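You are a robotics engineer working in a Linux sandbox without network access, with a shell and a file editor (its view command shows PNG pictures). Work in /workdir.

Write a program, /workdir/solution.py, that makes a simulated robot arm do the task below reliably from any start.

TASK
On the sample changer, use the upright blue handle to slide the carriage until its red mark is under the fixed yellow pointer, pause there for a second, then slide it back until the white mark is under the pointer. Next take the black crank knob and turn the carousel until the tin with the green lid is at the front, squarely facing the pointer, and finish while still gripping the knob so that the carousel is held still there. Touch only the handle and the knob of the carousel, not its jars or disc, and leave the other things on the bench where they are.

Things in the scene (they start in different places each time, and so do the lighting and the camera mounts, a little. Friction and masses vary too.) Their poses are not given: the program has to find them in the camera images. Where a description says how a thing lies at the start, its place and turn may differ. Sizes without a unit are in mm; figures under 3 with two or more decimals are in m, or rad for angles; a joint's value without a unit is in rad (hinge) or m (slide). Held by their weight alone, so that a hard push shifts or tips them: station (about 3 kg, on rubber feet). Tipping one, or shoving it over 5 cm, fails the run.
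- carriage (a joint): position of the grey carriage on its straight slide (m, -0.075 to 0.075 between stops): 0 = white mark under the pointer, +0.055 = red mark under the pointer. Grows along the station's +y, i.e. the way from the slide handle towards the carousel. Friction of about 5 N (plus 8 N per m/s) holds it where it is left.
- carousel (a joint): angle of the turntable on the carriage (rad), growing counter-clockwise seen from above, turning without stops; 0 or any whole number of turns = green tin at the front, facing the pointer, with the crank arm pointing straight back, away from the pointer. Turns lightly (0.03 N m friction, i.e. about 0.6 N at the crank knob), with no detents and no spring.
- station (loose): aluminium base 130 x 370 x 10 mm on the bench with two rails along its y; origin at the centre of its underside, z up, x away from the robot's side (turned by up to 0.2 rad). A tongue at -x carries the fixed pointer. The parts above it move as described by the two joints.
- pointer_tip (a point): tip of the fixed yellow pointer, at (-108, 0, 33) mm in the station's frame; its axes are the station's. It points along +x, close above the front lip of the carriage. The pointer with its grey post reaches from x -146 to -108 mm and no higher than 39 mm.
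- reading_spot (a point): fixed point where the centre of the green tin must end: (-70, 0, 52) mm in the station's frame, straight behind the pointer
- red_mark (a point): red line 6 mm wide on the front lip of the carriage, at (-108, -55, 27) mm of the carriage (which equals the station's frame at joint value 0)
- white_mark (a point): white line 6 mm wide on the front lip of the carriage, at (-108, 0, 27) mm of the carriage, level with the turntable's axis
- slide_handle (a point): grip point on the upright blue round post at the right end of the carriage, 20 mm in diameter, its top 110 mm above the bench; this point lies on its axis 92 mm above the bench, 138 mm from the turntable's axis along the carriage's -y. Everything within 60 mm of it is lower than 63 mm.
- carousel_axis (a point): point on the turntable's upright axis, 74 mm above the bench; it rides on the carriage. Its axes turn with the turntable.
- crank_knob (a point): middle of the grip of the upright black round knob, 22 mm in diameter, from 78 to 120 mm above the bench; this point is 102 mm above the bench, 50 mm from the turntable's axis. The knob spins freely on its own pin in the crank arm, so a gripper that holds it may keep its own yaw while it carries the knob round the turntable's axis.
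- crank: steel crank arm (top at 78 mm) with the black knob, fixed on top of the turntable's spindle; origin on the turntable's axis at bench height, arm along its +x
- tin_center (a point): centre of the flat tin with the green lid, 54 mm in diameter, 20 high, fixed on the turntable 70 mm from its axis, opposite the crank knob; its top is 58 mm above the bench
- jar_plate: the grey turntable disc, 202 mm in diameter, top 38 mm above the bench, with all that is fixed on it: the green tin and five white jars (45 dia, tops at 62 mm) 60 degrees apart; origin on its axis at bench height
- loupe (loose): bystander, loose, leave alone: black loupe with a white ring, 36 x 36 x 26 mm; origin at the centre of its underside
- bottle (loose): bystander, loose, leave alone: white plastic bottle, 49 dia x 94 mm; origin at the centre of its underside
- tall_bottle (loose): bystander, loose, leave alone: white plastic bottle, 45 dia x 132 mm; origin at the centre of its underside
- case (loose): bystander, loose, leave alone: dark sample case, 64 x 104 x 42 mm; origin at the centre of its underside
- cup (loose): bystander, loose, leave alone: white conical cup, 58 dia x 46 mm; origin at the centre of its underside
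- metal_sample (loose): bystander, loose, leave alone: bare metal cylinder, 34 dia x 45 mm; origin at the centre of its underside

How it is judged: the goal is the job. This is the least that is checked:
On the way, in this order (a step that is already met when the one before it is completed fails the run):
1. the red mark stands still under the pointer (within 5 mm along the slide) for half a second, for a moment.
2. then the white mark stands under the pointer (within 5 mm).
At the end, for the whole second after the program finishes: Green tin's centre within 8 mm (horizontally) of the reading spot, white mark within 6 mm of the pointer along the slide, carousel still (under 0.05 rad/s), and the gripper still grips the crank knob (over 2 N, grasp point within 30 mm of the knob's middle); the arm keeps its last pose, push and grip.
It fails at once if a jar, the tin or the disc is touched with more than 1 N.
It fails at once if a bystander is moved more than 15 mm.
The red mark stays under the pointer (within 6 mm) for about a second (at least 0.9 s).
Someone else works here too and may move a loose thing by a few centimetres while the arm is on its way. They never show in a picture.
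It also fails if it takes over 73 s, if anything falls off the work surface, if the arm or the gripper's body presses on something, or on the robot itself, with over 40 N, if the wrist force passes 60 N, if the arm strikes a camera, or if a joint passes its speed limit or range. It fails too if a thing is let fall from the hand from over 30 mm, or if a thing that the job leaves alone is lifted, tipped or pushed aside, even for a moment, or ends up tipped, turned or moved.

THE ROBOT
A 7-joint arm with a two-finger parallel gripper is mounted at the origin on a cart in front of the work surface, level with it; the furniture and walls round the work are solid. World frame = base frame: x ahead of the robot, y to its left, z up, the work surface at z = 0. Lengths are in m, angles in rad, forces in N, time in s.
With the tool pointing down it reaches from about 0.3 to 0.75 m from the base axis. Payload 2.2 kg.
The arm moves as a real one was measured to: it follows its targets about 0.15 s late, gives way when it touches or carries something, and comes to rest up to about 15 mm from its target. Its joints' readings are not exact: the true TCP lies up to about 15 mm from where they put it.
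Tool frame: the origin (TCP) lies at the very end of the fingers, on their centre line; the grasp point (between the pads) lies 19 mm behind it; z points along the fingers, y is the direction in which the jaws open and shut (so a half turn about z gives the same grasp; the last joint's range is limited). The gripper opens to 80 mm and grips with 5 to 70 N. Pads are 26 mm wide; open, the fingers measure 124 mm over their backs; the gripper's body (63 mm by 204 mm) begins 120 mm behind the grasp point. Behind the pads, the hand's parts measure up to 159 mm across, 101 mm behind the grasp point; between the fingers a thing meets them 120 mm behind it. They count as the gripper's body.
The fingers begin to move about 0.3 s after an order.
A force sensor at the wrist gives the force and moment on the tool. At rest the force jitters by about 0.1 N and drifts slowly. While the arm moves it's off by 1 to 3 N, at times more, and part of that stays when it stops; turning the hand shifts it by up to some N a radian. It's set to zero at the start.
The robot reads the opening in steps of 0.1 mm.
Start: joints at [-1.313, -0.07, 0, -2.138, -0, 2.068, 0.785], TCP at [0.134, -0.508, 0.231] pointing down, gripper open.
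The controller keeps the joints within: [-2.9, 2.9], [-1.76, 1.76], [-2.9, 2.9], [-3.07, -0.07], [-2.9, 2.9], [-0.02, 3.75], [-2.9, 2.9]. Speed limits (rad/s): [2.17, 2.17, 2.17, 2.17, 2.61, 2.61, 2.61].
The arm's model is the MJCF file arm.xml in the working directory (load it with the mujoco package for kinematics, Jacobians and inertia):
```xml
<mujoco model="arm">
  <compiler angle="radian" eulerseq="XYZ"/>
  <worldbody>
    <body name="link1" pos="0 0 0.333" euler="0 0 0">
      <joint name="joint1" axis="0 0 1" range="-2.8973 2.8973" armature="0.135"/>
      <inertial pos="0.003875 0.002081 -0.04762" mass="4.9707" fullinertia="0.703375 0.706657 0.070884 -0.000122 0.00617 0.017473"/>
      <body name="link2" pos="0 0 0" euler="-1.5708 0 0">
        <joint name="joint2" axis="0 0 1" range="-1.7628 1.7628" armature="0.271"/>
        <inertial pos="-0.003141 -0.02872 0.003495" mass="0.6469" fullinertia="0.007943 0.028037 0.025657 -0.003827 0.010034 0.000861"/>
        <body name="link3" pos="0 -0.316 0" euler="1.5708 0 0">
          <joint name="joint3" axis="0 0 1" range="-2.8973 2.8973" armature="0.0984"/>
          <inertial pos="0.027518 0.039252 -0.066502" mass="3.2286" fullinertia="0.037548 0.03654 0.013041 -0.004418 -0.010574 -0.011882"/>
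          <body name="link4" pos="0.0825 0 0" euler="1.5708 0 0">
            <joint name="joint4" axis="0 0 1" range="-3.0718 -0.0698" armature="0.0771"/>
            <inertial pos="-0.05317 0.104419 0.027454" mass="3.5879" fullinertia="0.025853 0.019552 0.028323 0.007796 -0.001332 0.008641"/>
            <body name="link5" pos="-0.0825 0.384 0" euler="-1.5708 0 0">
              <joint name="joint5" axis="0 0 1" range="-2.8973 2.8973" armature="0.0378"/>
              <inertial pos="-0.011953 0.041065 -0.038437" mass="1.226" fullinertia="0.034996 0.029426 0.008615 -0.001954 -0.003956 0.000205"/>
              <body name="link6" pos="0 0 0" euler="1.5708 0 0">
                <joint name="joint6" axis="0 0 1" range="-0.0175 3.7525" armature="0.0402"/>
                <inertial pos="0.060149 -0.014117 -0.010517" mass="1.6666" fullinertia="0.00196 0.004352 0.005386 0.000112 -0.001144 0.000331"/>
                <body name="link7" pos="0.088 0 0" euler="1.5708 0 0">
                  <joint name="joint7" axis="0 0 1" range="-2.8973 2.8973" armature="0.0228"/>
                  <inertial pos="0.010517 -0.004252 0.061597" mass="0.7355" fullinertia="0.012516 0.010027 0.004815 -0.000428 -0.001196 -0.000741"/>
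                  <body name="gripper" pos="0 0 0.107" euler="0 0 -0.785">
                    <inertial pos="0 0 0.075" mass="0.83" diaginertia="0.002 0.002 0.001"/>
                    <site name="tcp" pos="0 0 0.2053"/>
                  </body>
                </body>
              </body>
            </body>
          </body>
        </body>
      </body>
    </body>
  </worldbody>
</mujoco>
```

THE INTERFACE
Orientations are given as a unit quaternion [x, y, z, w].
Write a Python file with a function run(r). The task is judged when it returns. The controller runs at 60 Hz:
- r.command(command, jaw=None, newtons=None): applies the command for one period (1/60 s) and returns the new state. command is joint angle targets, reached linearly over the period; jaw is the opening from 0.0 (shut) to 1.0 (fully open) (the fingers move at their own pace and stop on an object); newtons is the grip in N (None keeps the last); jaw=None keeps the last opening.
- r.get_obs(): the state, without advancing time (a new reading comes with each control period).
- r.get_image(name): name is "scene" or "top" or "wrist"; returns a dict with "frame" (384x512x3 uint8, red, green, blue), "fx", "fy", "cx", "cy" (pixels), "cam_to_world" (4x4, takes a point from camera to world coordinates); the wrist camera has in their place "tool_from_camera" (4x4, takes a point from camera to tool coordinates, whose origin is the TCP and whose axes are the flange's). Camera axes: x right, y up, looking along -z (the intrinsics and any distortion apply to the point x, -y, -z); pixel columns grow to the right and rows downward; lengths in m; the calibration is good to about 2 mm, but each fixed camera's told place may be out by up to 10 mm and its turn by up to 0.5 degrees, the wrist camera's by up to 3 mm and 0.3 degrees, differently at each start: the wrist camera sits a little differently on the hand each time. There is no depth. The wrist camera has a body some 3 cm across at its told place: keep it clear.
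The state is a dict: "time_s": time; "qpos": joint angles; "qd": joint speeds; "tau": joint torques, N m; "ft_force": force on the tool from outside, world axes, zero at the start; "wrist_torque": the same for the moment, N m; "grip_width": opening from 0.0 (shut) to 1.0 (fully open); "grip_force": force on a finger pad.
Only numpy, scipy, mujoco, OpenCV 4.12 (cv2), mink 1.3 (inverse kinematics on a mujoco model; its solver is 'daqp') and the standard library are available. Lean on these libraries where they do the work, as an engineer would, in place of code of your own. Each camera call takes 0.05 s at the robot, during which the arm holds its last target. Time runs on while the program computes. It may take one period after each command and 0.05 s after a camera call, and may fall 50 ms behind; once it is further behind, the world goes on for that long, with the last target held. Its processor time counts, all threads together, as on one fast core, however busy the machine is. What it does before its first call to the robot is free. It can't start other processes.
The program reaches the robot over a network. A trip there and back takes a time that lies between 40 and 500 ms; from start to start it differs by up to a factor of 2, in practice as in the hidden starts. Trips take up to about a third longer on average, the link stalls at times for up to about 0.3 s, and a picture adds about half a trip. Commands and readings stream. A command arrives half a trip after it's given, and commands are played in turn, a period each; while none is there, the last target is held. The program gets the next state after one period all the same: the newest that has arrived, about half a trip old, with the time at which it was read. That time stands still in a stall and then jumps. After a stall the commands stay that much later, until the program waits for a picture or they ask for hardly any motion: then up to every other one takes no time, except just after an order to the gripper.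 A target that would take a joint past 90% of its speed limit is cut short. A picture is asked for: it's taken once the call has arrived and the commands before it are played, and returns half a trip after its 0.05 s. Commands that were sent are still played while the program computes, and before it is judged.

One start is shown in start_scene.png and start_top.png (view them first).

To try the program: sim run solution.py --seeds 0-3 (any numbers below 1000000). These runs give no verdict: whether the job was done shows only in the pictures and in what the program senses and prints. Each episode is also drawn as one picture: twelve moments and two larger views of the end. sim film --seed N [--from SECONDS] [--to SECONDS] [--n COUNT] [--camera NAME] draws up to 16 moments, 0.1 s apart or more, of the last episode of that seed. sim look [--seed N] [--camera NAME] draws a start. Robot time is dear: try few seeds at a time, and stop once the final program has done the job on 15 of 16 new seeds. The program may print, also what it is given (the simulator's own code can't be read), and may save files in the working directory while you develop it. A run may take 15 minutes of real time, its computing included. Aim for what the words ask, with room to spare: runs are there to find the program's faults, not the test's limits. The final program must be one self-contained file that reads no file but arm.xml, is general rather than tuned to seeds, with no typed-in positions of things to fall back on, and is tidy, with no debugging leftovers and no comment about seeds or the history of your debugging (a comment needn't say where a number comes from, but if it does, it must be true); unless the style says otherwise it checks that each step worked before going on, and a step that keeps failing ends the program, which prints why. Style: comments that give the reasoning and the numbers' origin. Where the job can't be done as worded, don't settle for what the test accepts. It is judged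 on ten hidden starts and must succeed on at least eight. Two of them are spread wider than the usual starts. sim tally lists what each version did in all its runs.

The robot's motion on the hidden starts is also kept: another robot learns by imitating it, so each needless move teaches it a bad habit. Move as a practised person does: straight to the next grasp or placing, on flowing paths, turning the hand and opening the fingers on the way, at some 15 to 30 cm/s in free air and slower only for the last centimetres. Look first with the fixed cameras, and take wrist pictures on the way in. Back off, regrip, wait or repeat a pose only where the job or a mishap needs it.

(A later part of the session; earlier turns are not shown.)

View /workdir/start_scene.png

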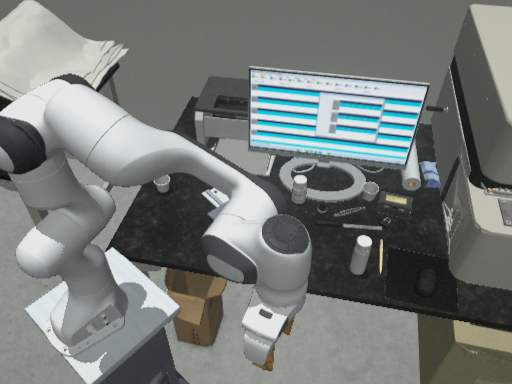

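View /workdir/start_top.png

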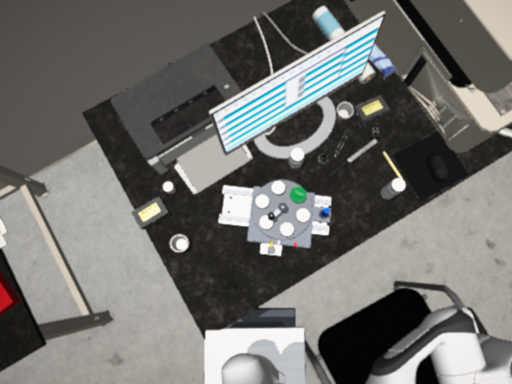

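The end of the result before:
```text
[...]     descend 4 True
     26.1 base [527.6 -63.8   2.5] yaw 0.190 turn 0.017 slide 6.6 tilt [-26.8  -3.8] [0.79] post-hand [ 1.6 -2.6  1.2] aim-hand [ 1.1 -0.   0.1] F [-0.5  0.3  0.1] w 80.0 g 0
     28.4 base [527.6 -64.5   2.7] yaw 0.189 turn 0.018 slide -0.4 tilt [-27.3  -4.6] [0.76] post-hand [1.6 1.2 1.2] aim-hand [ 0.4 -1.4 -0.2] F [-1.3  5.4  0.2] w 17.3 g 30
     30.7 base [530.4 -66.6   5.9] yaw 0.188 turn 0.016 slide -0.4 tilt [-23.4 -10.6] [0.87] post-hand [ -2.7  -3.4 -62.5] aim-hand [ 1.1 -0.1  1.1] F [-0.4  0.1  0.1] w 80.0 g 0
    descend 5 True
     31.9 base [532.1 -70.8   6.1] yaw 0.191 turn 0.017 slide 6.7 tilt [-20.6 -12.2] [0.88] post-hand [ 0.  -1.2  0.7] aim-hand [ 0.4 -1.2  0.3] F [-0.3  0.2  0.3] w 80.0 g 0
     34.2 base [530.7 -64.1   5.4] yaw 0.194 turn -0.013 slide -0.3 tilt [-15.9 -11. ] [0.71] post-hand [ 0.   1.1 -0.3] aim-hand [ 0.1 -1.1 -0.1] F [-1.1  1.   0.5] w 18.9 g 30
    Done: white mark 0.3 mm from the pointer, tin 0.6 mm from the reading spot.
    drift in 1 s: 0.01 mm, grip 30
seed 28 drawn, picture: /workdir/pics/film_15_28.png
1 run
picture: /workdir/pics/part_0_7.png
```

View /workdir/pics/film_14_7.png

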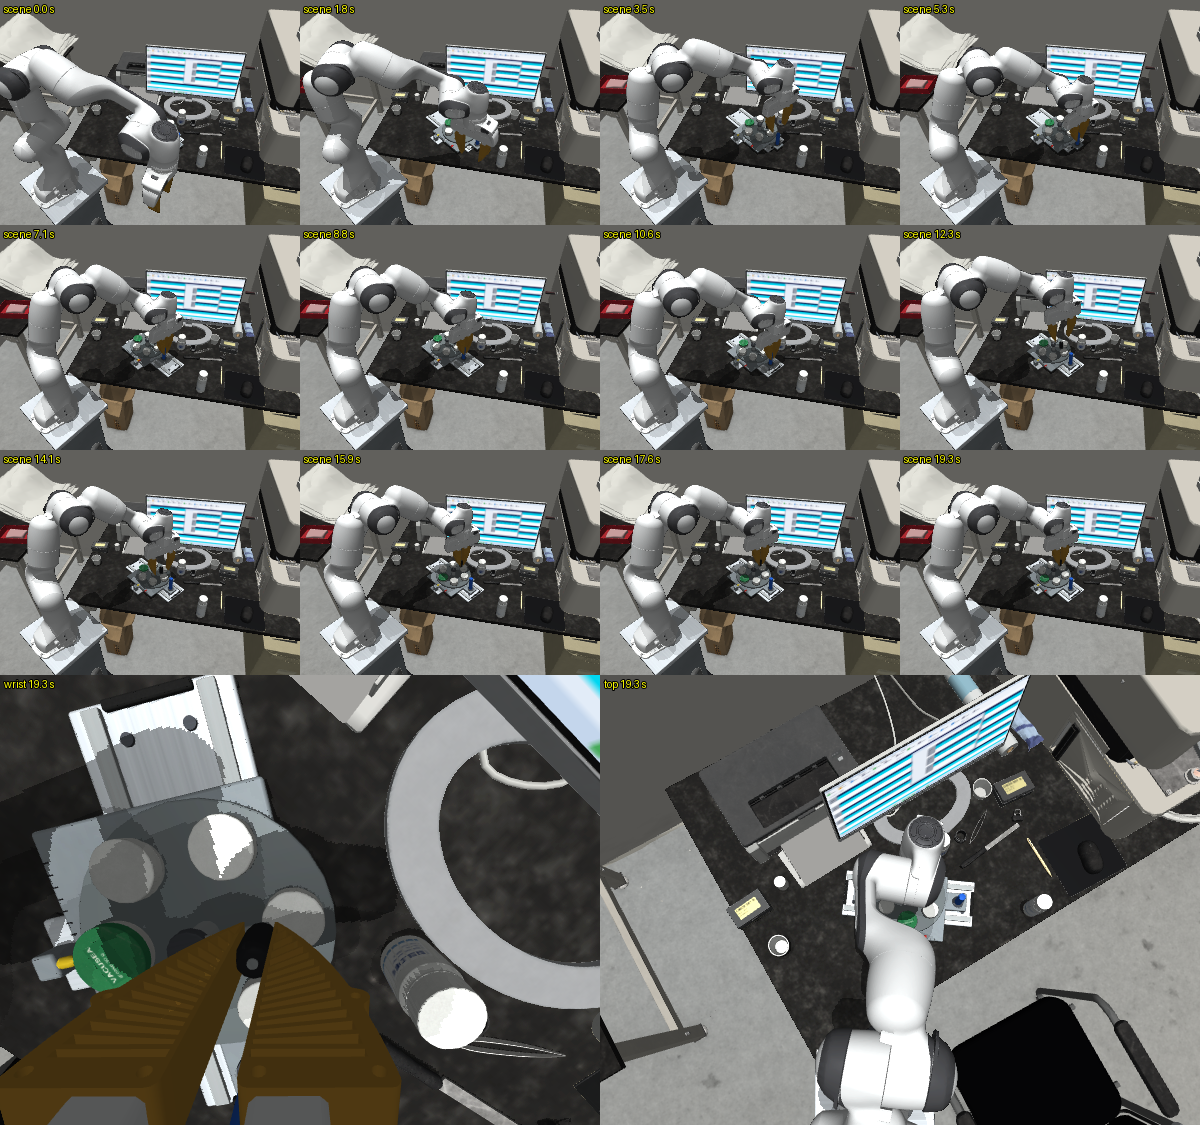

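```bash
cd /workdir; cat > dev/ptr.py <<'E'
import sys;sys.path[:0]=['.','dev']
from vis import *
out=[]
for f in sorted(glob.glob('dev/run_*.pkl'))[int(sys.argv[1]):]:
    log,ims,looks=pickle.load(open(f,'rb'))
    for i,g,t in looks:
        p=wp(*ims[i][1:3]);t=S.Station(**t);sl=p.read_slide(t)
        u=p.project(t.to_world(np.array([-.122,-t.slide,.033])))
        if not(0<u[0]<511 and 0<u[1]<383):continue
        im=cv2.getRectSubPix(overlay(p,None),(50,50),tuple(u));im=cv2.resize(im,(150,150),interpolation=cv2.INTER_CUBIC)
        cv2.putText(im,'None' if sl is None else '%.1f'%(sl*1e3),(2,14),0,.5,(0,255,255),1);cv2.putText(im,str(p.hsv[int(u[1]),int(u[0])]),(2,144),0,.45,(0,255,255),1);out.append(im)
while len(out)%11:out.append(0*out[0])
cv2.imwrite('dev/a.png',np.vstack([np.hstack(out[i:i+11]) for i in range(0,len(out),11)])[...,::-1])
E
python dev/ptr.py 2
```

View /workdir/dev/a.png

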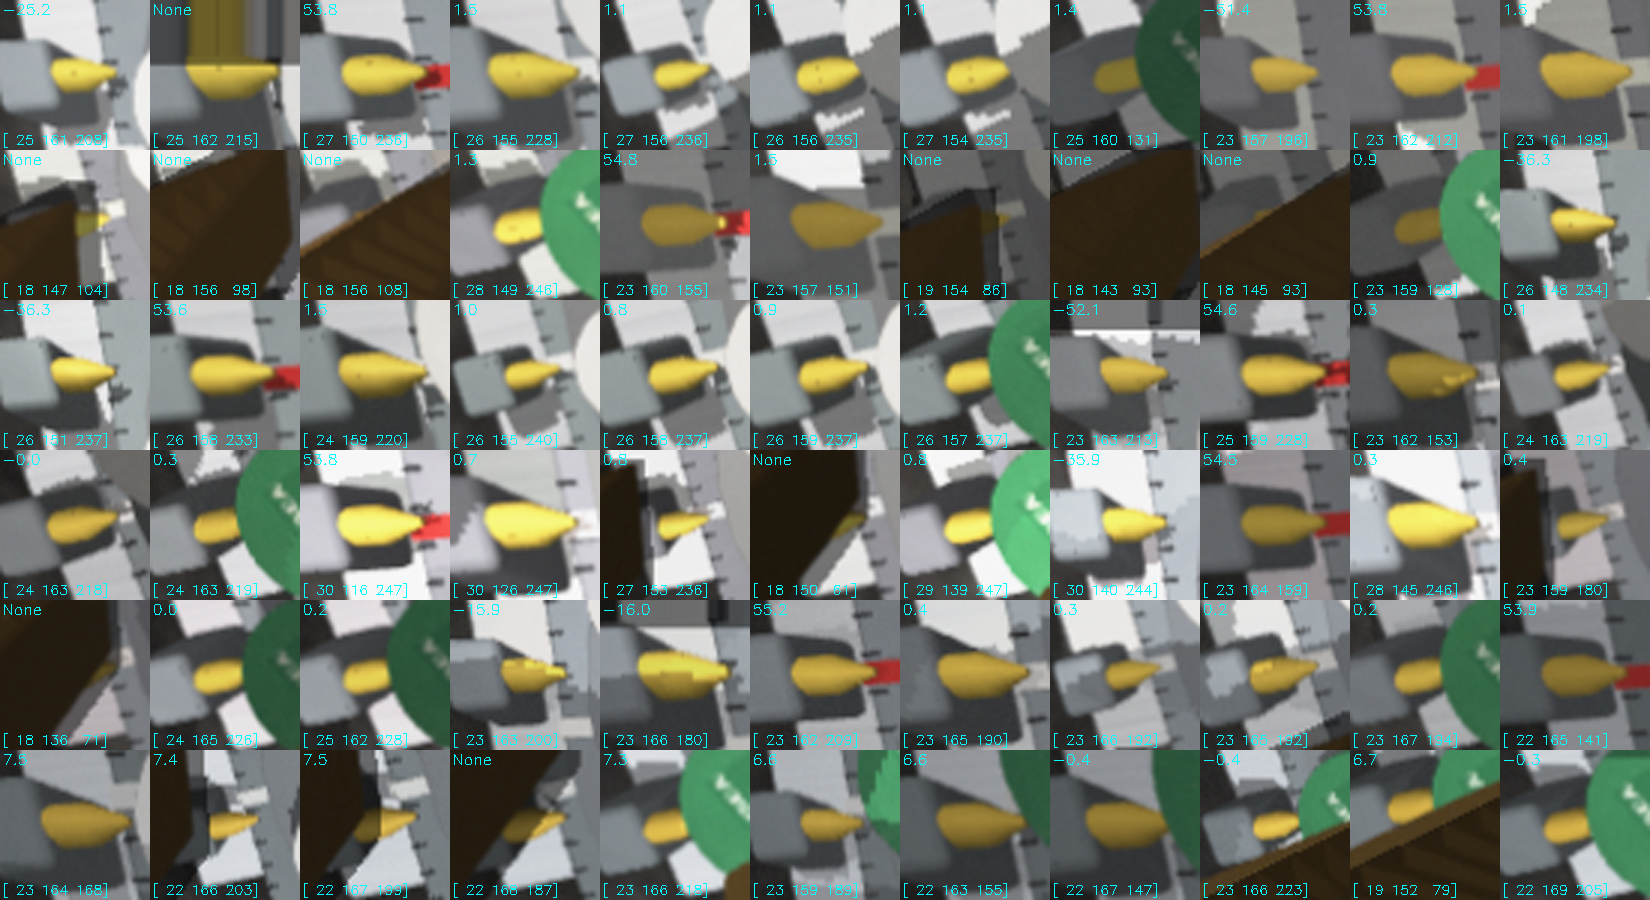

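```bash
cd /workdir; PYTHONPATH=dev python - <<'E'
from ed import *
rep("YELLOW = ((17,","YELLOW = ((19,")
rep("PAD_HALF_WIDTH = 0.013","FINGER_HALF_WIDTH = 0.016  # half the 26 mm pad, plus the camera mount's 3 mm of error")
rep("(-PAD_HALF_WIDTH, PAD_HALF_WIDTH)","(-FINGER_HALF_WIDTH, FINGER_HALF_WIDTH)")
rep("with 4 to spare for the mount's error.","with 4 to spare for the edge search.")
between("            travel = (value","            moved =",'''            direction = np.sign(value - station.slide) * station.rail
            goal = start + (abs(value - station.slide) + SLIDE_GIVE) * direction
            arm.follow(bezier(arm.aim, goal), 0.09, push=SLIDE_PUSH * direction)
            arm.creep_to(goal, direction)
''')
rep("        self.arm.wait(1.0)\n","        self.arm.wait(0.9)  # with the check's picture, a good second at rest\n")
E
python dev/ptr.py 10; python - <<'E'
import sys;sys.path[:0]=['.','dev']
from vis import *
for f in sorted(glob.glob('dev/run_*.pkl'))[2:]:
    log,ims,looks=pickle.load(open(f,'rb'));o=[]
    for i,g,t in looks:
        p=wp(*ims[i][1:3]);s=p.read_slide(p.locate(S.Station(**g)));o.append('-' if s is None else '%.1f'%(s*1e3))
    print(*o)
E
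cat solution.py
```

```text
-25.2 - 53.8 1.5 1.1 1.0 1.1 1.4
-51.4 - 53.7 1.5 - - - 1.4
- - 54.8 1.5 - - - 0.9
-36.3 - -36.3 - 53.6 1.5 1.0 0.8 0.8 1.1
-52.1 - 54.6 0.3 0.0 -0.0 0.3
- - 53.8 0.7 0.8 - 0.7
-35.9 - 54.5 0.3 0.4 - 0.1 0.2
-15.9 -16.0 55.2 0.4 0.3 0.2 0.2
- - - - 53.9 7.5 7.3 7.6 - 7.4 6.6 6.6 -0.4 -0.4 -0.9 -0.3
"""Sample changer: slide to the red mark, pause, slide back to the white mark,
then crank the green tin to the front and hold it there.

The top camera finds the station roughly. Each wrist picture then fits the
station's outline to the image edges. That places the station relative to the
hand, so the errors of the joint readings cancel, and it reads the slide and the
carousel straight off the pointer. Units are m, rad, N and s.
"""
from dataclasses import dataclass, replace
from itertools import product

import cv2
import mink
import mujoco
import numpy as np
from scipy.interpolate import BPoly, CubicSpline
from scipy.optimize import least_squares
from scipy.spatial.transform import Rotation

cv2.setNumThreads(1)  # the time of all threads is charged, so more gain nothing

# ---- The station, from the task's description (carriage frame) ----
HANDLE = np.array([0.0, -0.138, 0.092])
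HANDLE_RADIUS = 0.010
RED_MARK = np.array([-0.108, -0.055, 0.027])
SLIDE_AT_RED, SLIDE_AT_WHITE, SLIDE_STOP = 0.055, 0.0, 0.075
POINTER_Z = 0.033
CRANK_RADIUS, KNOB_RADIUS = 0.050, 0.011
RING_RADIUS, JAR_TOP = 0.070, 0.062
TIN_RADIUS, TIN_TOP = 0.027, 0.058
DISC_RADIUS, DISC_TOP = 0.101, 0.038
# 6 mm above the knob's middle, which keeps the fingertips 11 mm over the crank arm.
KNOB_GRASP_Z = 0.108

# ---- The station, measured in wrist pictures ----
PLATE_FRONT, PLATE_HALF_WIDTH, PLATE_TOP = -0.115, 0.105, 0.026
JAR_RIM_RADIUS = 0.0218
HUB_RADIUS, HUB_TOP = 0.015, 0.080
POINTER_MIDDLE_X = -0.120

# ---- Colours as OpenCV HSV ranges, set round values sampled from pictures ----
GREEN = ((55, 90, 40), (85, 255, 255))
BLUE = ((100, 130, 50), (125, 255, 255))
RED = ((170, 70, 70), (8, 255, 255))
YELLOW = ((19, 80, 50), (36, 255, 255))

# ---- The arm ----
DT = 1 / 60
UP = np.array([0.0, 0.0, 1.0])
GRASP_DEPTH, JAW_SPAN = 0.019, 0.080  # from the robot's description
# A finger is a wedge, measured in wrist pictures: (thickness, tool z) along its length.
FINGER_PROFILE = ((0.001, 0.0), (0.040, -0.123), (0.040, -0.140))
FINGER_HALF_WIDTH = 0.016  # half the 26 mm pad, plus the camera mount's 3 mm of error
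# The arm acts as springs and dampers at the joints plus one at the flange. These
# round gains agree with fits to logged torques (joint 5 hardly moved in the logs).
JOINT_STIFFNESS = np.diag([40.0, 30, 50, 25, 35, 25, 10])
JOINT_DAMPING = np.diag([4.0, 6, 5, 5, 3, 2, 1])
FLANGE_STIFFNESS = np.diag([750.0] * 3 + [15.0] * 3)
FLANGE_DAMPING = np.diag([37.0] * 3 + [2.0] * 3)
# Logged torque beyond the rigid-body model: the part that flips with a joint's
# direction (rounded down, as too much would overshoot) and the part that doesn't.
JOINT_FRICTION = np.array([0.65, 1.1, 0.5, 0.85, 0.2, 0.8, 0.43])
JOINT_BIAS = np.array([0.1, -1.7, 0.2, 0.7, 0.0, 0.0, 0.0])

# ---- Choices ----
# Hand yaws relative to the station, from which the wrist camera sees the pointer
# past the fingers: at both marks, and at the end of the turn. The smaller yaw at
# the knob also keeps the gripper's long body further from what stands behind.
HANDLE_YAW, KNOB_YAW = np.radians(86), np.radians(77)
HOVER_Z = 0.175        # grasp point; the fingertips then clear the knob by 36 mm
GRIP_NEWTONS = 30.0    # several times the slide's 5 N of friction
SLIDE_PUSH = 4.5       # a little under that friction, so the slide stops short, not long
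SLIDE_GIVE = 0.001     # measured: the carriage ends this far behind the joint readings
BUMP_NEWTONS = 8.0     # well over the force sensor's 1 to 3 N of error in motion
MARK_TOLERANCE = 0.002  # 5 mm are allowed
TIN_TOLERANCE = 0.0035  # 8 mm are allowed
CREEP_TOLERANCE = 0.0005
TRIES = 4


class StepFailed(Exception):
    """A step that can't be completed; the message says why."""


def about_z(angle):
    c, s = np.cos(angle), np.sin(angle)
    return np.array([[c, -s, 0], [s, c, 0], [0, 0, 1]])


def heading(angle):
    """Horizontal unit vector(s) at the given angle(s)."""
    return np.stack([np.cos(angle), np.sin(angle), np.zeros_like(angle)], axis=-1)


def wrap(angle):
    return (angle + np.pi) % (2 * np.pi) - np.pi


def bezier(*points):
    return BPoly(np.array(points)[:, None], [0, 1])


@dataclass
class Station:
    """The carriage's frame in the world, and the values of the two joints."""
    origin: np.ndarray  # on the turntable's axis, at bench height
    yaw: float
    turn: float
    slide: float
    tilt: tuple = (0.0, 0.0)  # apparent only: the hand's tilt as the joints misread it

    @property
    def lean(self):
        return Rotation.from_rotvec([*self.tilt, 0]).as_matrix()

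    @property
    def rotation(self):
        return self.lean @ about_z(self.yaw)

    @property
    def rail(self):
        return heading(self.yaw + np.pi / 2)

    def to_world(self, points):
        return points @ self.rotation.T + self.origin

    def to_local(self, points):
        return (points - self.origin) @ self.rotation

    def handle(self):
        return self.to_world(HANDLE)

    def knob(self):
        return self.to_world(CRANK_RADIUS * heading(self.turn) + KNOB_GRASP_Z * UP)

    def tin_error(self):
        """Distance of the tin's centre from the reading spot."""
        tin = -RING_RADIUS * heading(self.turn)
        return np.hypot(tin[0] + RING_RADIUS, tin[1] + self.slide)


# ------------------------------------------------------------------ vision

class Picture:
    """A camera frame with its pinhole model and its pose in the world."""

    def __init__(self, shot, pose):
        self.rgb = np.ascontiguousarray(shot["frame"])
        self.hsv = cv2.cvtColor(self.rgb, cv2.COLOR_RGB2HSV)
        self.focal = np.array([shot["fx"], shot["fy"]])
        self.centre = np.array([shot["cx"], shot["cy"]])
        self.axes = pose[:3, :3] * [1, -1, -1]  # right, down, forward
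        self.eye = pose[:3, 3]

    def project(self, points):
        local = (points - self.eye) @ self.axes
        return self.centre + self.focal * local[..., :2] / local[..., 2:]

    def on_plane(self, pixel, point, normal=UP):
        ray = self.axes @ np.r_[(pixel - self.centre) / self.focal, 1]
        return self.eye + ray * ((point - self.eye) @ normal) / (ray @ normal)

    def mask(self, colour):
        low, high = colour
        if low[0] > high[0]:  # red wraps round the hue circle
            return self.mask((low, (180, *high[1:]))) | self.mask(((0, *low[1:]), high))
        return cv2.inRange(self.hsv, low, high)

    def blobs(self, colour, min_pixels, point, normal=UP):
        """Centres of the patches of a colour, cast on a plane, largest first."""
        _, _, stats, centres = cv2.connectedComponentsWithStats(self.mask(colour))
        areas = stats[1:, cv2.CC_STAT_AREA]
        return [self.on_plane(centres[1 + i], point, normal)
                for i in np.argsort(-areas) if areas[i] >= min_pixels]


def find_station(picture):
    """Rough Station from the top picture, or None.

    Other things share each colour, so take the four patches that best keep the
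    station's own distances.
    """
    span = (RED_MARK - HANDLE)[:2]
    tins = picture.blobs(GREEN, 60, TIN_TOP * UP)
    pointers = picture.blobs(YELLOW, 3, POINTER_Z * UP)
    handles = picture.blobs(BLUE, 12, 0.085 * UP)  # top and side show: below its top
    best, best_misfit = None, 0.025  # some 8 pixels, summed over three distances
    for handle, mark in product(handles, picture.blobs(RED, 3, RED_MARK[2] * UP)):
        seen = (mark - handle)[:2]
        span_misfit = abs(np.linalg.norm(seen) - np.linalg.norm(span))
        if span_misfit > best_misfit:
            continue
        yaw = wrap(np.arctan2(seen[1], seen[0]) - np.arctan2(span[1], span[0]))
        axes = about_z(yaw)
        origin = mark - axes @ RED_MARK
        for tin, pointer in product(tins, pointers):
            tin, pointer = (tin - origin) @ axes, (pointer - origin) @ axes
            misfit = (span_misfit + abs(np.hypot(*tin[:2]) - RING_RADIUS)
                      + abs(pointer[0] - POINTER_MIDDLE_X))
            if misfit < best_misfit and abs(pointer[1]) < SLIDE_STOP + 0.015:
                best_misfit = misfit
                best = Station(origin, yaw, np.arctan2(-tin[1], -tin[0]), -pointer[1])
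    return best


BRIGHT, DARK, VIVID = range(3)  # how a part differs from what lies round it


class Outline:
    """Points on the station's edges as seen from `eye`, with outward normals."""

    def __init__(self, station, eye):
        eye = station.to_local(eye)
        self.turn = station.turn
        parts = []

        def add(points, normals, look, turns=False):
            count = len(points)
            parts.append((points, np.broadcast_to(normals, (count, 3)),
                          np.full(count, look), np.full(count, turns)))

        def rim(centre, radius, count, look, far_side_only=False):
            normals = heading(np.linspace(0, 2 * np.pi, count, endpoint=False))
            if far_side_only:  # on the near side the wall merges with the top
                normals = normals[normals @ (eye - centre) < radius + 0.02]
            add(centre + radius * normals, normals, look, turns=True)

        def post(centre, radius, heights, look, turns):
            sight = eye - centre
            graze = np.arccos(radius / max(np.hypot(*sight[:2]), radius))
            for side in (-graze, graze):
                normal = heading(np.arctan2(sight[1], sight[0]) + side)
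                add(centre + radius * normal + heights[:, None] * UP, normal, look, turns)

        for place in (0, 1, 2, 4, 5):  # the tin has place 3, opposite the knob
            centre = RING_RADIUS * heading(self.turn + place * np.pi / 3)
            rim(centre + JAR_TOP * UP, JAR_RIM_RADIUS, 28, BRIGHT)
        rim(-RING_RADIUS * heading(self.turn) + TIN_TOP * UP, TIN_RADIUS, 48, VIVID, True)
        rim(HUB_TOP * UP, HUB_RADIUS, 20, DARK, True)
        post(HANDLE * [1, 1, 0], HANDLE_RADIUS, np.linspace(0.055, 0.105, 8), VIVID, False)
        post(CRANK_RADIUS * heading(self.turn), KNOB_RADIUS,
             np.linspace(0.092, 0.110, 4), DARK, True)
        # The disc's back and the plate's front corners stand out against the bench.
        back = heading(np.linspace(-0.7, 0.7, 16))
        add(DISC_RADIUS * back + DISC_TOP * UP, back, BRIGHT)
        for side in (-1, 1):
            corner = np.array([PLATE_FRONT, side * PLATE_HALF_WIDTH, PLATE_TOP])
            add(corner + np.outer(np.linspace(0.004, 0.1, 16), [0, -side, 0]), [-1, 0, 0], BRIGHT)
            add(corner + np.outer(np.linspace(0.004, 0.04, 8), [1, 0, 0]), [0, side, 0], BRIGHT)
            add(RED_MARK + np.linspace([-0.005, side * 0.003, 0], [0.003, side * 0.003, 0], 4),
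                [0, side, 0], VIVID)
        self.points, self.normals, self.look, self.turns = map(np.concatenate, zip(*parts))

    def place(self, station, outward=0.0):
        points = self.points + outward * self.normals
        points[self.turns] = points[self.turns] @ about_z(station.turn - self.turn).T
        return station.to_world(points)


def sample(image, pixels):
    """Bilinear samples at a 2-D array of pixels; zero outside the image."""
    return cv2.remap(image, pixels.astype(np.float32), None, cv2.INTER_LINEAR)


class WristPicture(Picture):
    """Fits the Outline to edges: hard shadows defeat brightness thresholds."""

    def __init__(self, shot, tool, opening):
        super().__init__(shot, tool @ np.asarray(shot["tool_from_camera"]))
        # Square roots even out the contrast of lit and shaded edges.
        bright = np.sqrt(cv2.cvtColor(self.rgb, cv2.COLOR_RGB2GRAY) / np.float32(255))
        vivid = self.hsv[..., 1] / np.float32(255) * bright
        self.layers = cv2.merge([bright, -bright, vivid])
        # Pixels clear of the fingers and the border, with 4 to spare for the edge search.
        free = np.ones(bright.shape, np.uint8)
        for side in (-1, 1):
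            corners = np.array([(x, side * (opening / 2 + y), z)
                                for x in (-FINGER_HALF_WIDTH, FINGER_HALF_WIDTH)
                                for thickness, z in FINGER_PROFILE for y in (0, thickness)])
            pixels = self.project(corners @ tool[:3, :3].T + tool[:3, 3])
            cv2.fillConvexPoly(free, cv2.convexHull(pixels.round().astype(np.int32)), 0)
        self.free = cv2.erode(free, np.ones((9, 9), np.uint8), borderValue=0)

    def mask(self, colour):
        return super().mask(colour) * self.free

    def draw(self, outline, station):
        """The outline's pixels and unit normals in the image."""
        pixels = self.project(outline.place(station))
        normals = self.project(outline.place(station, 0.001)) - pixels
        return pixels, normals / np.linalg.norm(normals, axis=1, keepdims=True)

    def search(self, guess, reach, yaws, turns):
        """The best of a grid of poses round the guess, by contrast across the outline."""
        blurred = cv2.GaussianBlur(self.layers, (0, 0), 1.5)
        steps = np.arange(-reach, reach + 0.001, 0.004)  # about the blurred edges' width
        shifts = np.array([(x, y, 0.0) for x in steps for y in steps])
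        outline = Outline(guess, self.eye)
        look = outline.look[None, ::2, None]  # every other point is enough here
        best, best_score = guess, -np.inf
        for yaw, turn in product(yaws, turns):
            station = replace(guess, yaw=guess.yaw + yaw, turn=guess.turn + turn)
            across = 2 * self.draw(outline, station)[1][::2]
            pixels = self.project(outline.place(station)[::2] + shifts[:, None])
            contrast = sample(blurred, pixels - across) - sample(blurred, pixels + across)
            contrast = np.take_along_axis(contrast, look, axis=2)[..., 0]
            # Clipped, so that many agreeing edges beat a few strong ones.
            score = (np.clip(contrast, -0.03, 0.08) * sample(self.free, pixels)).sum(axis=1)
            if score.max() > best_score:
                best_score = score.max()
                best = replace(station, origin=guess.origin + shifts[score.argmax()])
        return best

    def refine(self, start):
        """Snap the outline to edges. Returns the Station and the share that fits."""
        outline = Outline(start, self.eye)
        rows = np.arange(len(outline.look))

        def unpack(x):
            return Station(x[:3], x[3], x[4], start.slide, tuple(x[5:]))

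        def edge_gaps(x):
            return ((self.project(outline.place(unpack(x))) - edges) * normals).sum(axis=1)

        def cost_terms(x):
            gaps = edge_gaps(x)[found]  # Cauchy loss on the edges alone, not on the prior
            return np.r_[np.sign(gaps) * np.sqrt(np.log1p((gaps / 0.7) ** 2)), (x - prior) / spread]

        x = np.r_[start.origin, start.yaw, start.turn, start.tilt]
< truncated lines 339-396 >
...k("tcp", "site", position_cost=1.0, orientation_cost=0.3)
        # Keeping joint 3 at zero (elbow upright) uses up the spare degree of freedom.
        self.elbow_task = mink.PostureTask(self.model, cost=[0, 0, 0.1, 0, 0, 0, 0])
        self.elbow_task.set_target(np.zeros(7))
        self.limits = [mink.ConfigurationLimit(self.model)]

        self.robot = robot
        self.state = robot.get_obs()
        self.plan.update(np.array(self.state["qpos"]))
        tool = self.tool_pose()
        self.aim, self.yaw = self.position(), np.arctan2(tool[1, 0], tool[0, 0])
        self.speed = np.zeros(7)    # planned joint speeds
        self.rubbing = np.zeros(7)  # direction of each joint's friction, -1 to 1
        self.push = np.zeros(3)     # force that the hand is to exert
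        self.jaw = self.state["grip_width"]
        self.quiet_periods = 0

    def tool_pose(self):
        self.data.qpos[:] = self.state["qpos"]
        mujoco.mj_kinematics(self.model, self.data)
        site, pose = self.data.site("tcp"), np.eye(4)
        pose[:3, :3], pose[:3, 3] = site.xmat.reshape(3, 3), site.xpos
        return pose

    def position(self):
        """The grasp point according to the joint readings."""
        return (self.tool_pose() @ [0, 0, -GRASP_DEPTH, 1])[:3]

    def opening(self):
        return self.state["grip_width"] * JAW_SPAN

    def is_still(self):
        return self.quiet_periods >= 3  # a single slow reading may be a swing's turning point

    def step(self):
        """One control period towards self.aim and self.yaw.

        The arm is soft, so the target leads the plan by the stretch its springs
        need to overcome inertia, damping, friction and the load.
        """
        down = mink.SO3.from_matrix(about_z(self.yaw) * [1, -1, -1])
        self.hand_task.set_target(
            mink.SE3.from_rotation_and_translation(down, self.aim - GRASP_DEPTH * UP))
        speed = mink.solve_ik(self.plan, [self.hand_task, self.elbow_task], DT, "daqp",
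                              damping=1e-4, limits=self.limits)
        self.plan.integrate_inplace(speed, DT)
        change = 0.5 * (speed - self.speed)  # lightly smoothed
        self.speed += change
        inertial = np.zeros(7)
        mujoco.mj_forward(self.model, self.plan.data)
        mujoco.mj_mulM(self.model, self.plan.data, inertial, change / DT)
        # Friction reverses over a few mrad of travel, so the targets don't jump.
        self.rubbing = np.clip(self.rubbing + np.clip(speed * DT / 0.002, -0.2, 0.2), -1, 1)

        jacobian = np.zeros((6, 7))
        mujoco.mj_jacBody(self.model, self.plan.data, jacobian[:3], jacobian[3:], self.flange)
        lever = self.aim - self.plan.data.xpos[self.flange]
        torque = ((JOINT_DAMPING + jacobian.T @ FLANGE_DAMPING @ jacobian) @ self.speed
                  + inertial + JOINT_FRICTION * self.rubbing + JOINT_BIAS
                  + jacobian.T @ np.r_[self.push, np.cross(lever, self.push)])
        lead = np.linalg.solve(JOINT_STIFFNESS + jacobian.T @ FLANGE_STIFFNESS @ jacobian, torque)
        self.state = self.robot.command(self.plan.q + lead, jaw=self.jaw, newtons=GRIP_NEWTONS)
        quiet = np.abs([self.state["qd"], self.speed]).max() < 0.04
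        self.quiet_periods = self.quiet_periods + 1 if quiet else 0

    def follow(self, path, speed, yaw=None, push=None, guarded=False):
        """Follow path(0..1) with minimum jerk at about the given mean speed.

        A guarded move stops, and returns False, if the fingers land on something.
        """
        # Paced by distance, so that the hand really is slow over the last centimetres.
        points = path(np.linspace(0, 1, 25))
        distance = np.r_[0, np.cumsum(np.linalg.norm(np.diff(points, axis=0), axis=1) + 1e-9)]
        length = distance[-1]
        path = CubicSpline(distance / length, points)
        start_yaw = self.yaw
        turn = 0.0 if yaw is None else yaw - start_yaw
        # 0.3 s to get going. A mean of 1 rad/s peaks at 1.9, under joint 7's 2.61.
        ticks = round(max(0.3 + length / speed, abs(turn) / 1.0) / DT)
        unloaded = self.state["ft_force"][2]
        for t in np.arange(1, ticks + 1) / ticks:
            s = t ** 3 * (10 - 15 * t + 6 * t ** 2)
            self.aim, self.yaw = path(s), start_yaw + s * turn
            if push is not None:
                self.push += 0.15 * (push - self.push)
            self.step()
            if guarded and self.state["ft_force"][2] - unloaded > BUMP_NEWTONS:
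                return False
        return True

    def wait(self, seconds, until=lambda: False):
        """Hold the aim and ease off any push. True as soon as `until` is met."""
        for _ in range(round(seconds / DT)):
            if until():
                return True
            self.push *= 0.85
            self.step()
        return until()

    def creep_to(self, goal, direction):
        """Lean on along `direction` until the hand is level with the goal."""
        start = self.aim
        for _ in range(round(2.5 / DT)):
            short = (goal - self.position()) @ direction
            # 20 mm more stretch is some 10 N: a jam rather than friction.
            if short < CREEP_TOLERANCE or np.linalg.norm(self.aim - start) > 0.020:
                return
            read_at = self.state["time_s"]
            self.step()
            # Stale readings, or ones from the move still playing, would overshoot.
            if self.state["time_s"] > read_at and np.abs(self.state["qd"]).max() < 0.06:
                self.aim = self.aim + direction * np.clip(2.5 * short, 0.003, 0.012) * DT

    def settle(self):
        """Return once the hand is slower than 1 mm/s; 2.5 mm/s at the knob is allowed."""
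        for _ in range(15):
            place, read_at = self.position(), self.state["time_s"]
            self.wait(0.2)
            if np.linalg.norm(self.position() - place) < 0.001 * (self.state["time_s"] - read_at):
                return
        raise StepFailed("the hand does not come to rest")

    def holds(self, radius):
        """Whether a post of this radius is squeezed between the pads."""
        squeezed = 2 * radius - 0.003  # the opening reads 3 mm low in a firm grip
        return (self.state["grip_force"] > GRIP_NEWTONS / 2
                and abs(self.opening() - squeezed) < 0.005)

    def close(self, radius):
        self.jaw = 0.0
        return self.wait(2.0, until=lambda: self.holds(radius))

    def release(self):
        self.jaw = 1.0  # wide open leaves most room should the station be moved
        # At 36 mm the pads are clear; the fingers open the rest on the way.
        if not self.wait(2.5, until=lambda: self.opening() > 0.036):
            raise StepFailed("the gripper does not open")

    def wrist_picture(self):
        # At rest the picture and the joint readings agree despite the network's delay.
        self.wait(1.0, until=self.is_still)
        shot = self.robot.get_image("wrist")
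        self.state = self.robot.get_obs()
        return WristPicture(shot, self.tool_pose(), self.opening())


# ------------------------------------------------------------------ the job

class Job:
    def __init__(self, robot):
        self.robot = robot
        self.arm = Arm(robot)
        self.station = None

    def survey(self):
        shot = self.robot.get_image("top")
        return find_station(Picture(shot, np.asarray(shot["cam_to_world"])))

    def find(self):
        for _ in range(TRIES):
            self.station = self.survey()
            if self.station:
                return
        raise StepFailed("the top camera does not show the sample changer")

    def look(self, need_pointer=False):
        """Update the station from one wrist picture; False if it doesn't show enough."""
        picture = self.arm.wrist_picture()
        station = picture.locate(self.station)
        if station is None:
            return False
        slide = picture.read_slide(station)
        self.station = station if slide is None else replace(station, slide=slide)
        return slide is not None or not need_pointer

    def inspect(self, what, need_pointer):
        if not any(self.look(need_pointer) for _ in range(TRIES)):
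            raise StepFailed(f"the wrist camera can't confirm where the {what} is")

    def grasp_handle(self):
        self.grasp("handle", Station.handle, HANDLE_RADIUS, HANDLE_YAW)

    def grasp_knob(self):
        self.grasp("knob", Station.knob, KNOB_RADIUS, KNOB_YAW)

    def grasp(self, name, place_of, radius, hand_yaw):
        """Grip an upright post from above; place_of(station) is its grasp point."""
        height = HOVER_Z
        for _ in range(TRIES):
            self.hover(place_of, height, hand_yaw)
            if not self.look():
                print("The station is not in view; looking from higher up.")
                height += 0.05
            elif not (self.descend(place_of, hand_yaw) and self.centre(place_of, radius)):
                print(f"The {name} is not between the fingers; approaching again.")
            elif not self.arm.close(radius):
                print(f"The fingers missed the {name}; approaching again.")
                self.arm.release()
            else:
                return
        raise StepFailed(f"could not grip the {name}")

    def hover(self, place_of, height, hand_yaw):
        arm = self.arm
        above = np.r_[place_of(self.station)[:2], self.station.origin[2] + height]
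        # From low down the path starts upwards, to clear both posts.
        rise = np.r_[arm.aim[:2], above[2]]
        via = [rise, (rise + above) / 2] if arm.aim[2] < above[2] - 0.02 else []
        arm.follow(bezier(arm.aim, *via, above), 0.20, yaw=self.station.yaw + hand_yaw)

    def descend(self, place_of, hand_yaw):
        arm = self.arm
        # The bench is level, so the way to the post is freed of the apparent tilt.
        hand = arm.position()
        goal = hand + (place_of(self.station) - hand) @ self.station.lean
        # Any sideways correction is made early, while still above the post.
        over = np.r_[goal[:2], arm.aim[2] - 0.01]
        return arm.follow(bezier(arm.aim, over, over, goal), 0.12,
                          yaw=self.station.yaw + hand_yaw, guarded=True)

    def centre(self, place_of, radius):
        """Check that the post is between the pads: the station may have been moved
        during the descent. A side step does as long as no finger is in the way."""
        arm = self.arm
        for _ in range(TRIES):
            if not self.look():
                return False
            offset = place_of(self.station) - arm.position()
            # Within 6 mm the post is well inside the 26 mm pads, and the arm gives
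            # way as they close.
            if np.linalg.norm(offset) < 0.006:
                return True
            if abs(offset @ heading(arm.yaw + np.pi / 2)) > arm.opening() / 2 - radius:
                return False
            arm.follow(bezier(arm.aim, arm.aim + offset), 0.08)
        return False

    def slide_to(self, value, name):
        """With the handle in hand, bring a mark under the pointer and check it."""
        arm = self.arm
        for _ in range(TRIES):
            station, start = self.station, arm.position()
            direction = np.sign(value - station.slide) * station.rail
            goal = start + (abs(value - station.slide) + SLIDE_GIVE) * direction
            arm.follow(bezier(arm.aim, goal), 0.09, push=SLIDE_PUSH * direction)
            arm.creep_to(goal, direction)
            moved = (arm.position() - start) @ station.rail
            self.station = replace(station, origin=station.origin + moved * station.rail)
            self.inspect(f"{name} mark", need_pointer=arm.holds(HANDLE_RADIUS))
            if not arm.holds(HANDLE_RADIUS):
                print("The handle slipped; gripping it again.")
                arm.release()
                self.grasp_handle()
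            elif abs(self.station.slide - value) < MARK_TOLERANCE:
                return
        raise StepFailed(f"the {name} mark stays "
                         f"{1000 * abs(self.station.slide - value):.1f} mm from the pointer")

    def crank_to_front(self):
        """With the knob in hand, carry it the short way round to the back and check."""
        arm = self.arm
        for _ in range(TRIES):
            station, start = self.station, arm.position()
            turn = wrap(station.turn)
            # The circle is hung on the hand's own position, so errors in the station's
            # place can't become a side force that would drag the carriage along.
            axis = start - CRANK_RADIUS * heading(station.yaw + turn)
            slack = arm.aim - start

            def arc(s):
                return (axis + CRANK_RADIUS * heading(station.yaw + (1 - s) * turn)
                        + np.multiply.outer((1 - s) ** 4, slack))

            arm.follow(arc, 0.07)
            direction = -np.sign(turn) * station.rail
            arm.creep_to(arc(1.0) + CREEP_TOLERANCE * direction, direction)
            crank = station.to_local(arm.position() - axis + station.origin)
            self.station = replace(station, turn=np.arctan2(crank[1], crank[0]))
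            self.inspect("tin", need_pointer=False)  # the tin itself may hide the pointer
            if not arm.holds(KNOB_RADIUS):
                print("The knob slipped; gripping it again.")
                arm.release()
                self.grasp_knob()
            elif RING_RADIUS * abs(wrap(self.station.turn)) < TIN_TOLERANCE:
                return
        raise StepFailed(f"the tin stays {1000 * self.station.tin_error():.1f} mm from its spot")

    def do(self):
        self.find()
        self.grasp_handle()
        self.slide_to(SLIDE_AT_RED, "red")
        self.arm.wait(0.9)  # with the check's picture, a good second at rest
        # At the front the crank can't push along the rails, so a carriage that was
        # dragged during the turn has to be put right with the handle.
        for _ in range(2):
            self.slide_to(SLIDE_AT_WHITE, "white")
            self.arm.release()
            self.grasp_knob()
            self.crank_to_front()
            slide_error, tin_error = abs(self.station.slide), self.station.tin_error()
            if slide_error < 0.0045 and tin_error < 0.0065:  # 1.5 mm inside the limits
                self.arm.settle()
                print(f"Done: white mark {1000 * slide_error:.1f} mm from the pointer, "
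                      f"tin {1000 * tin_error:.1f} mm from the reading spot.")
                return
            print("The carriage moved during the turn; setting the white mark again.")
            self.arm.release()
            self.grasp_handle()
        raise StepFailed("the carriage does not stay at the white mark")


def run(r):
    try:
        Job(r).do()
    except StepFailed as reason:
        print(f"Stopped: {reason}.")
```

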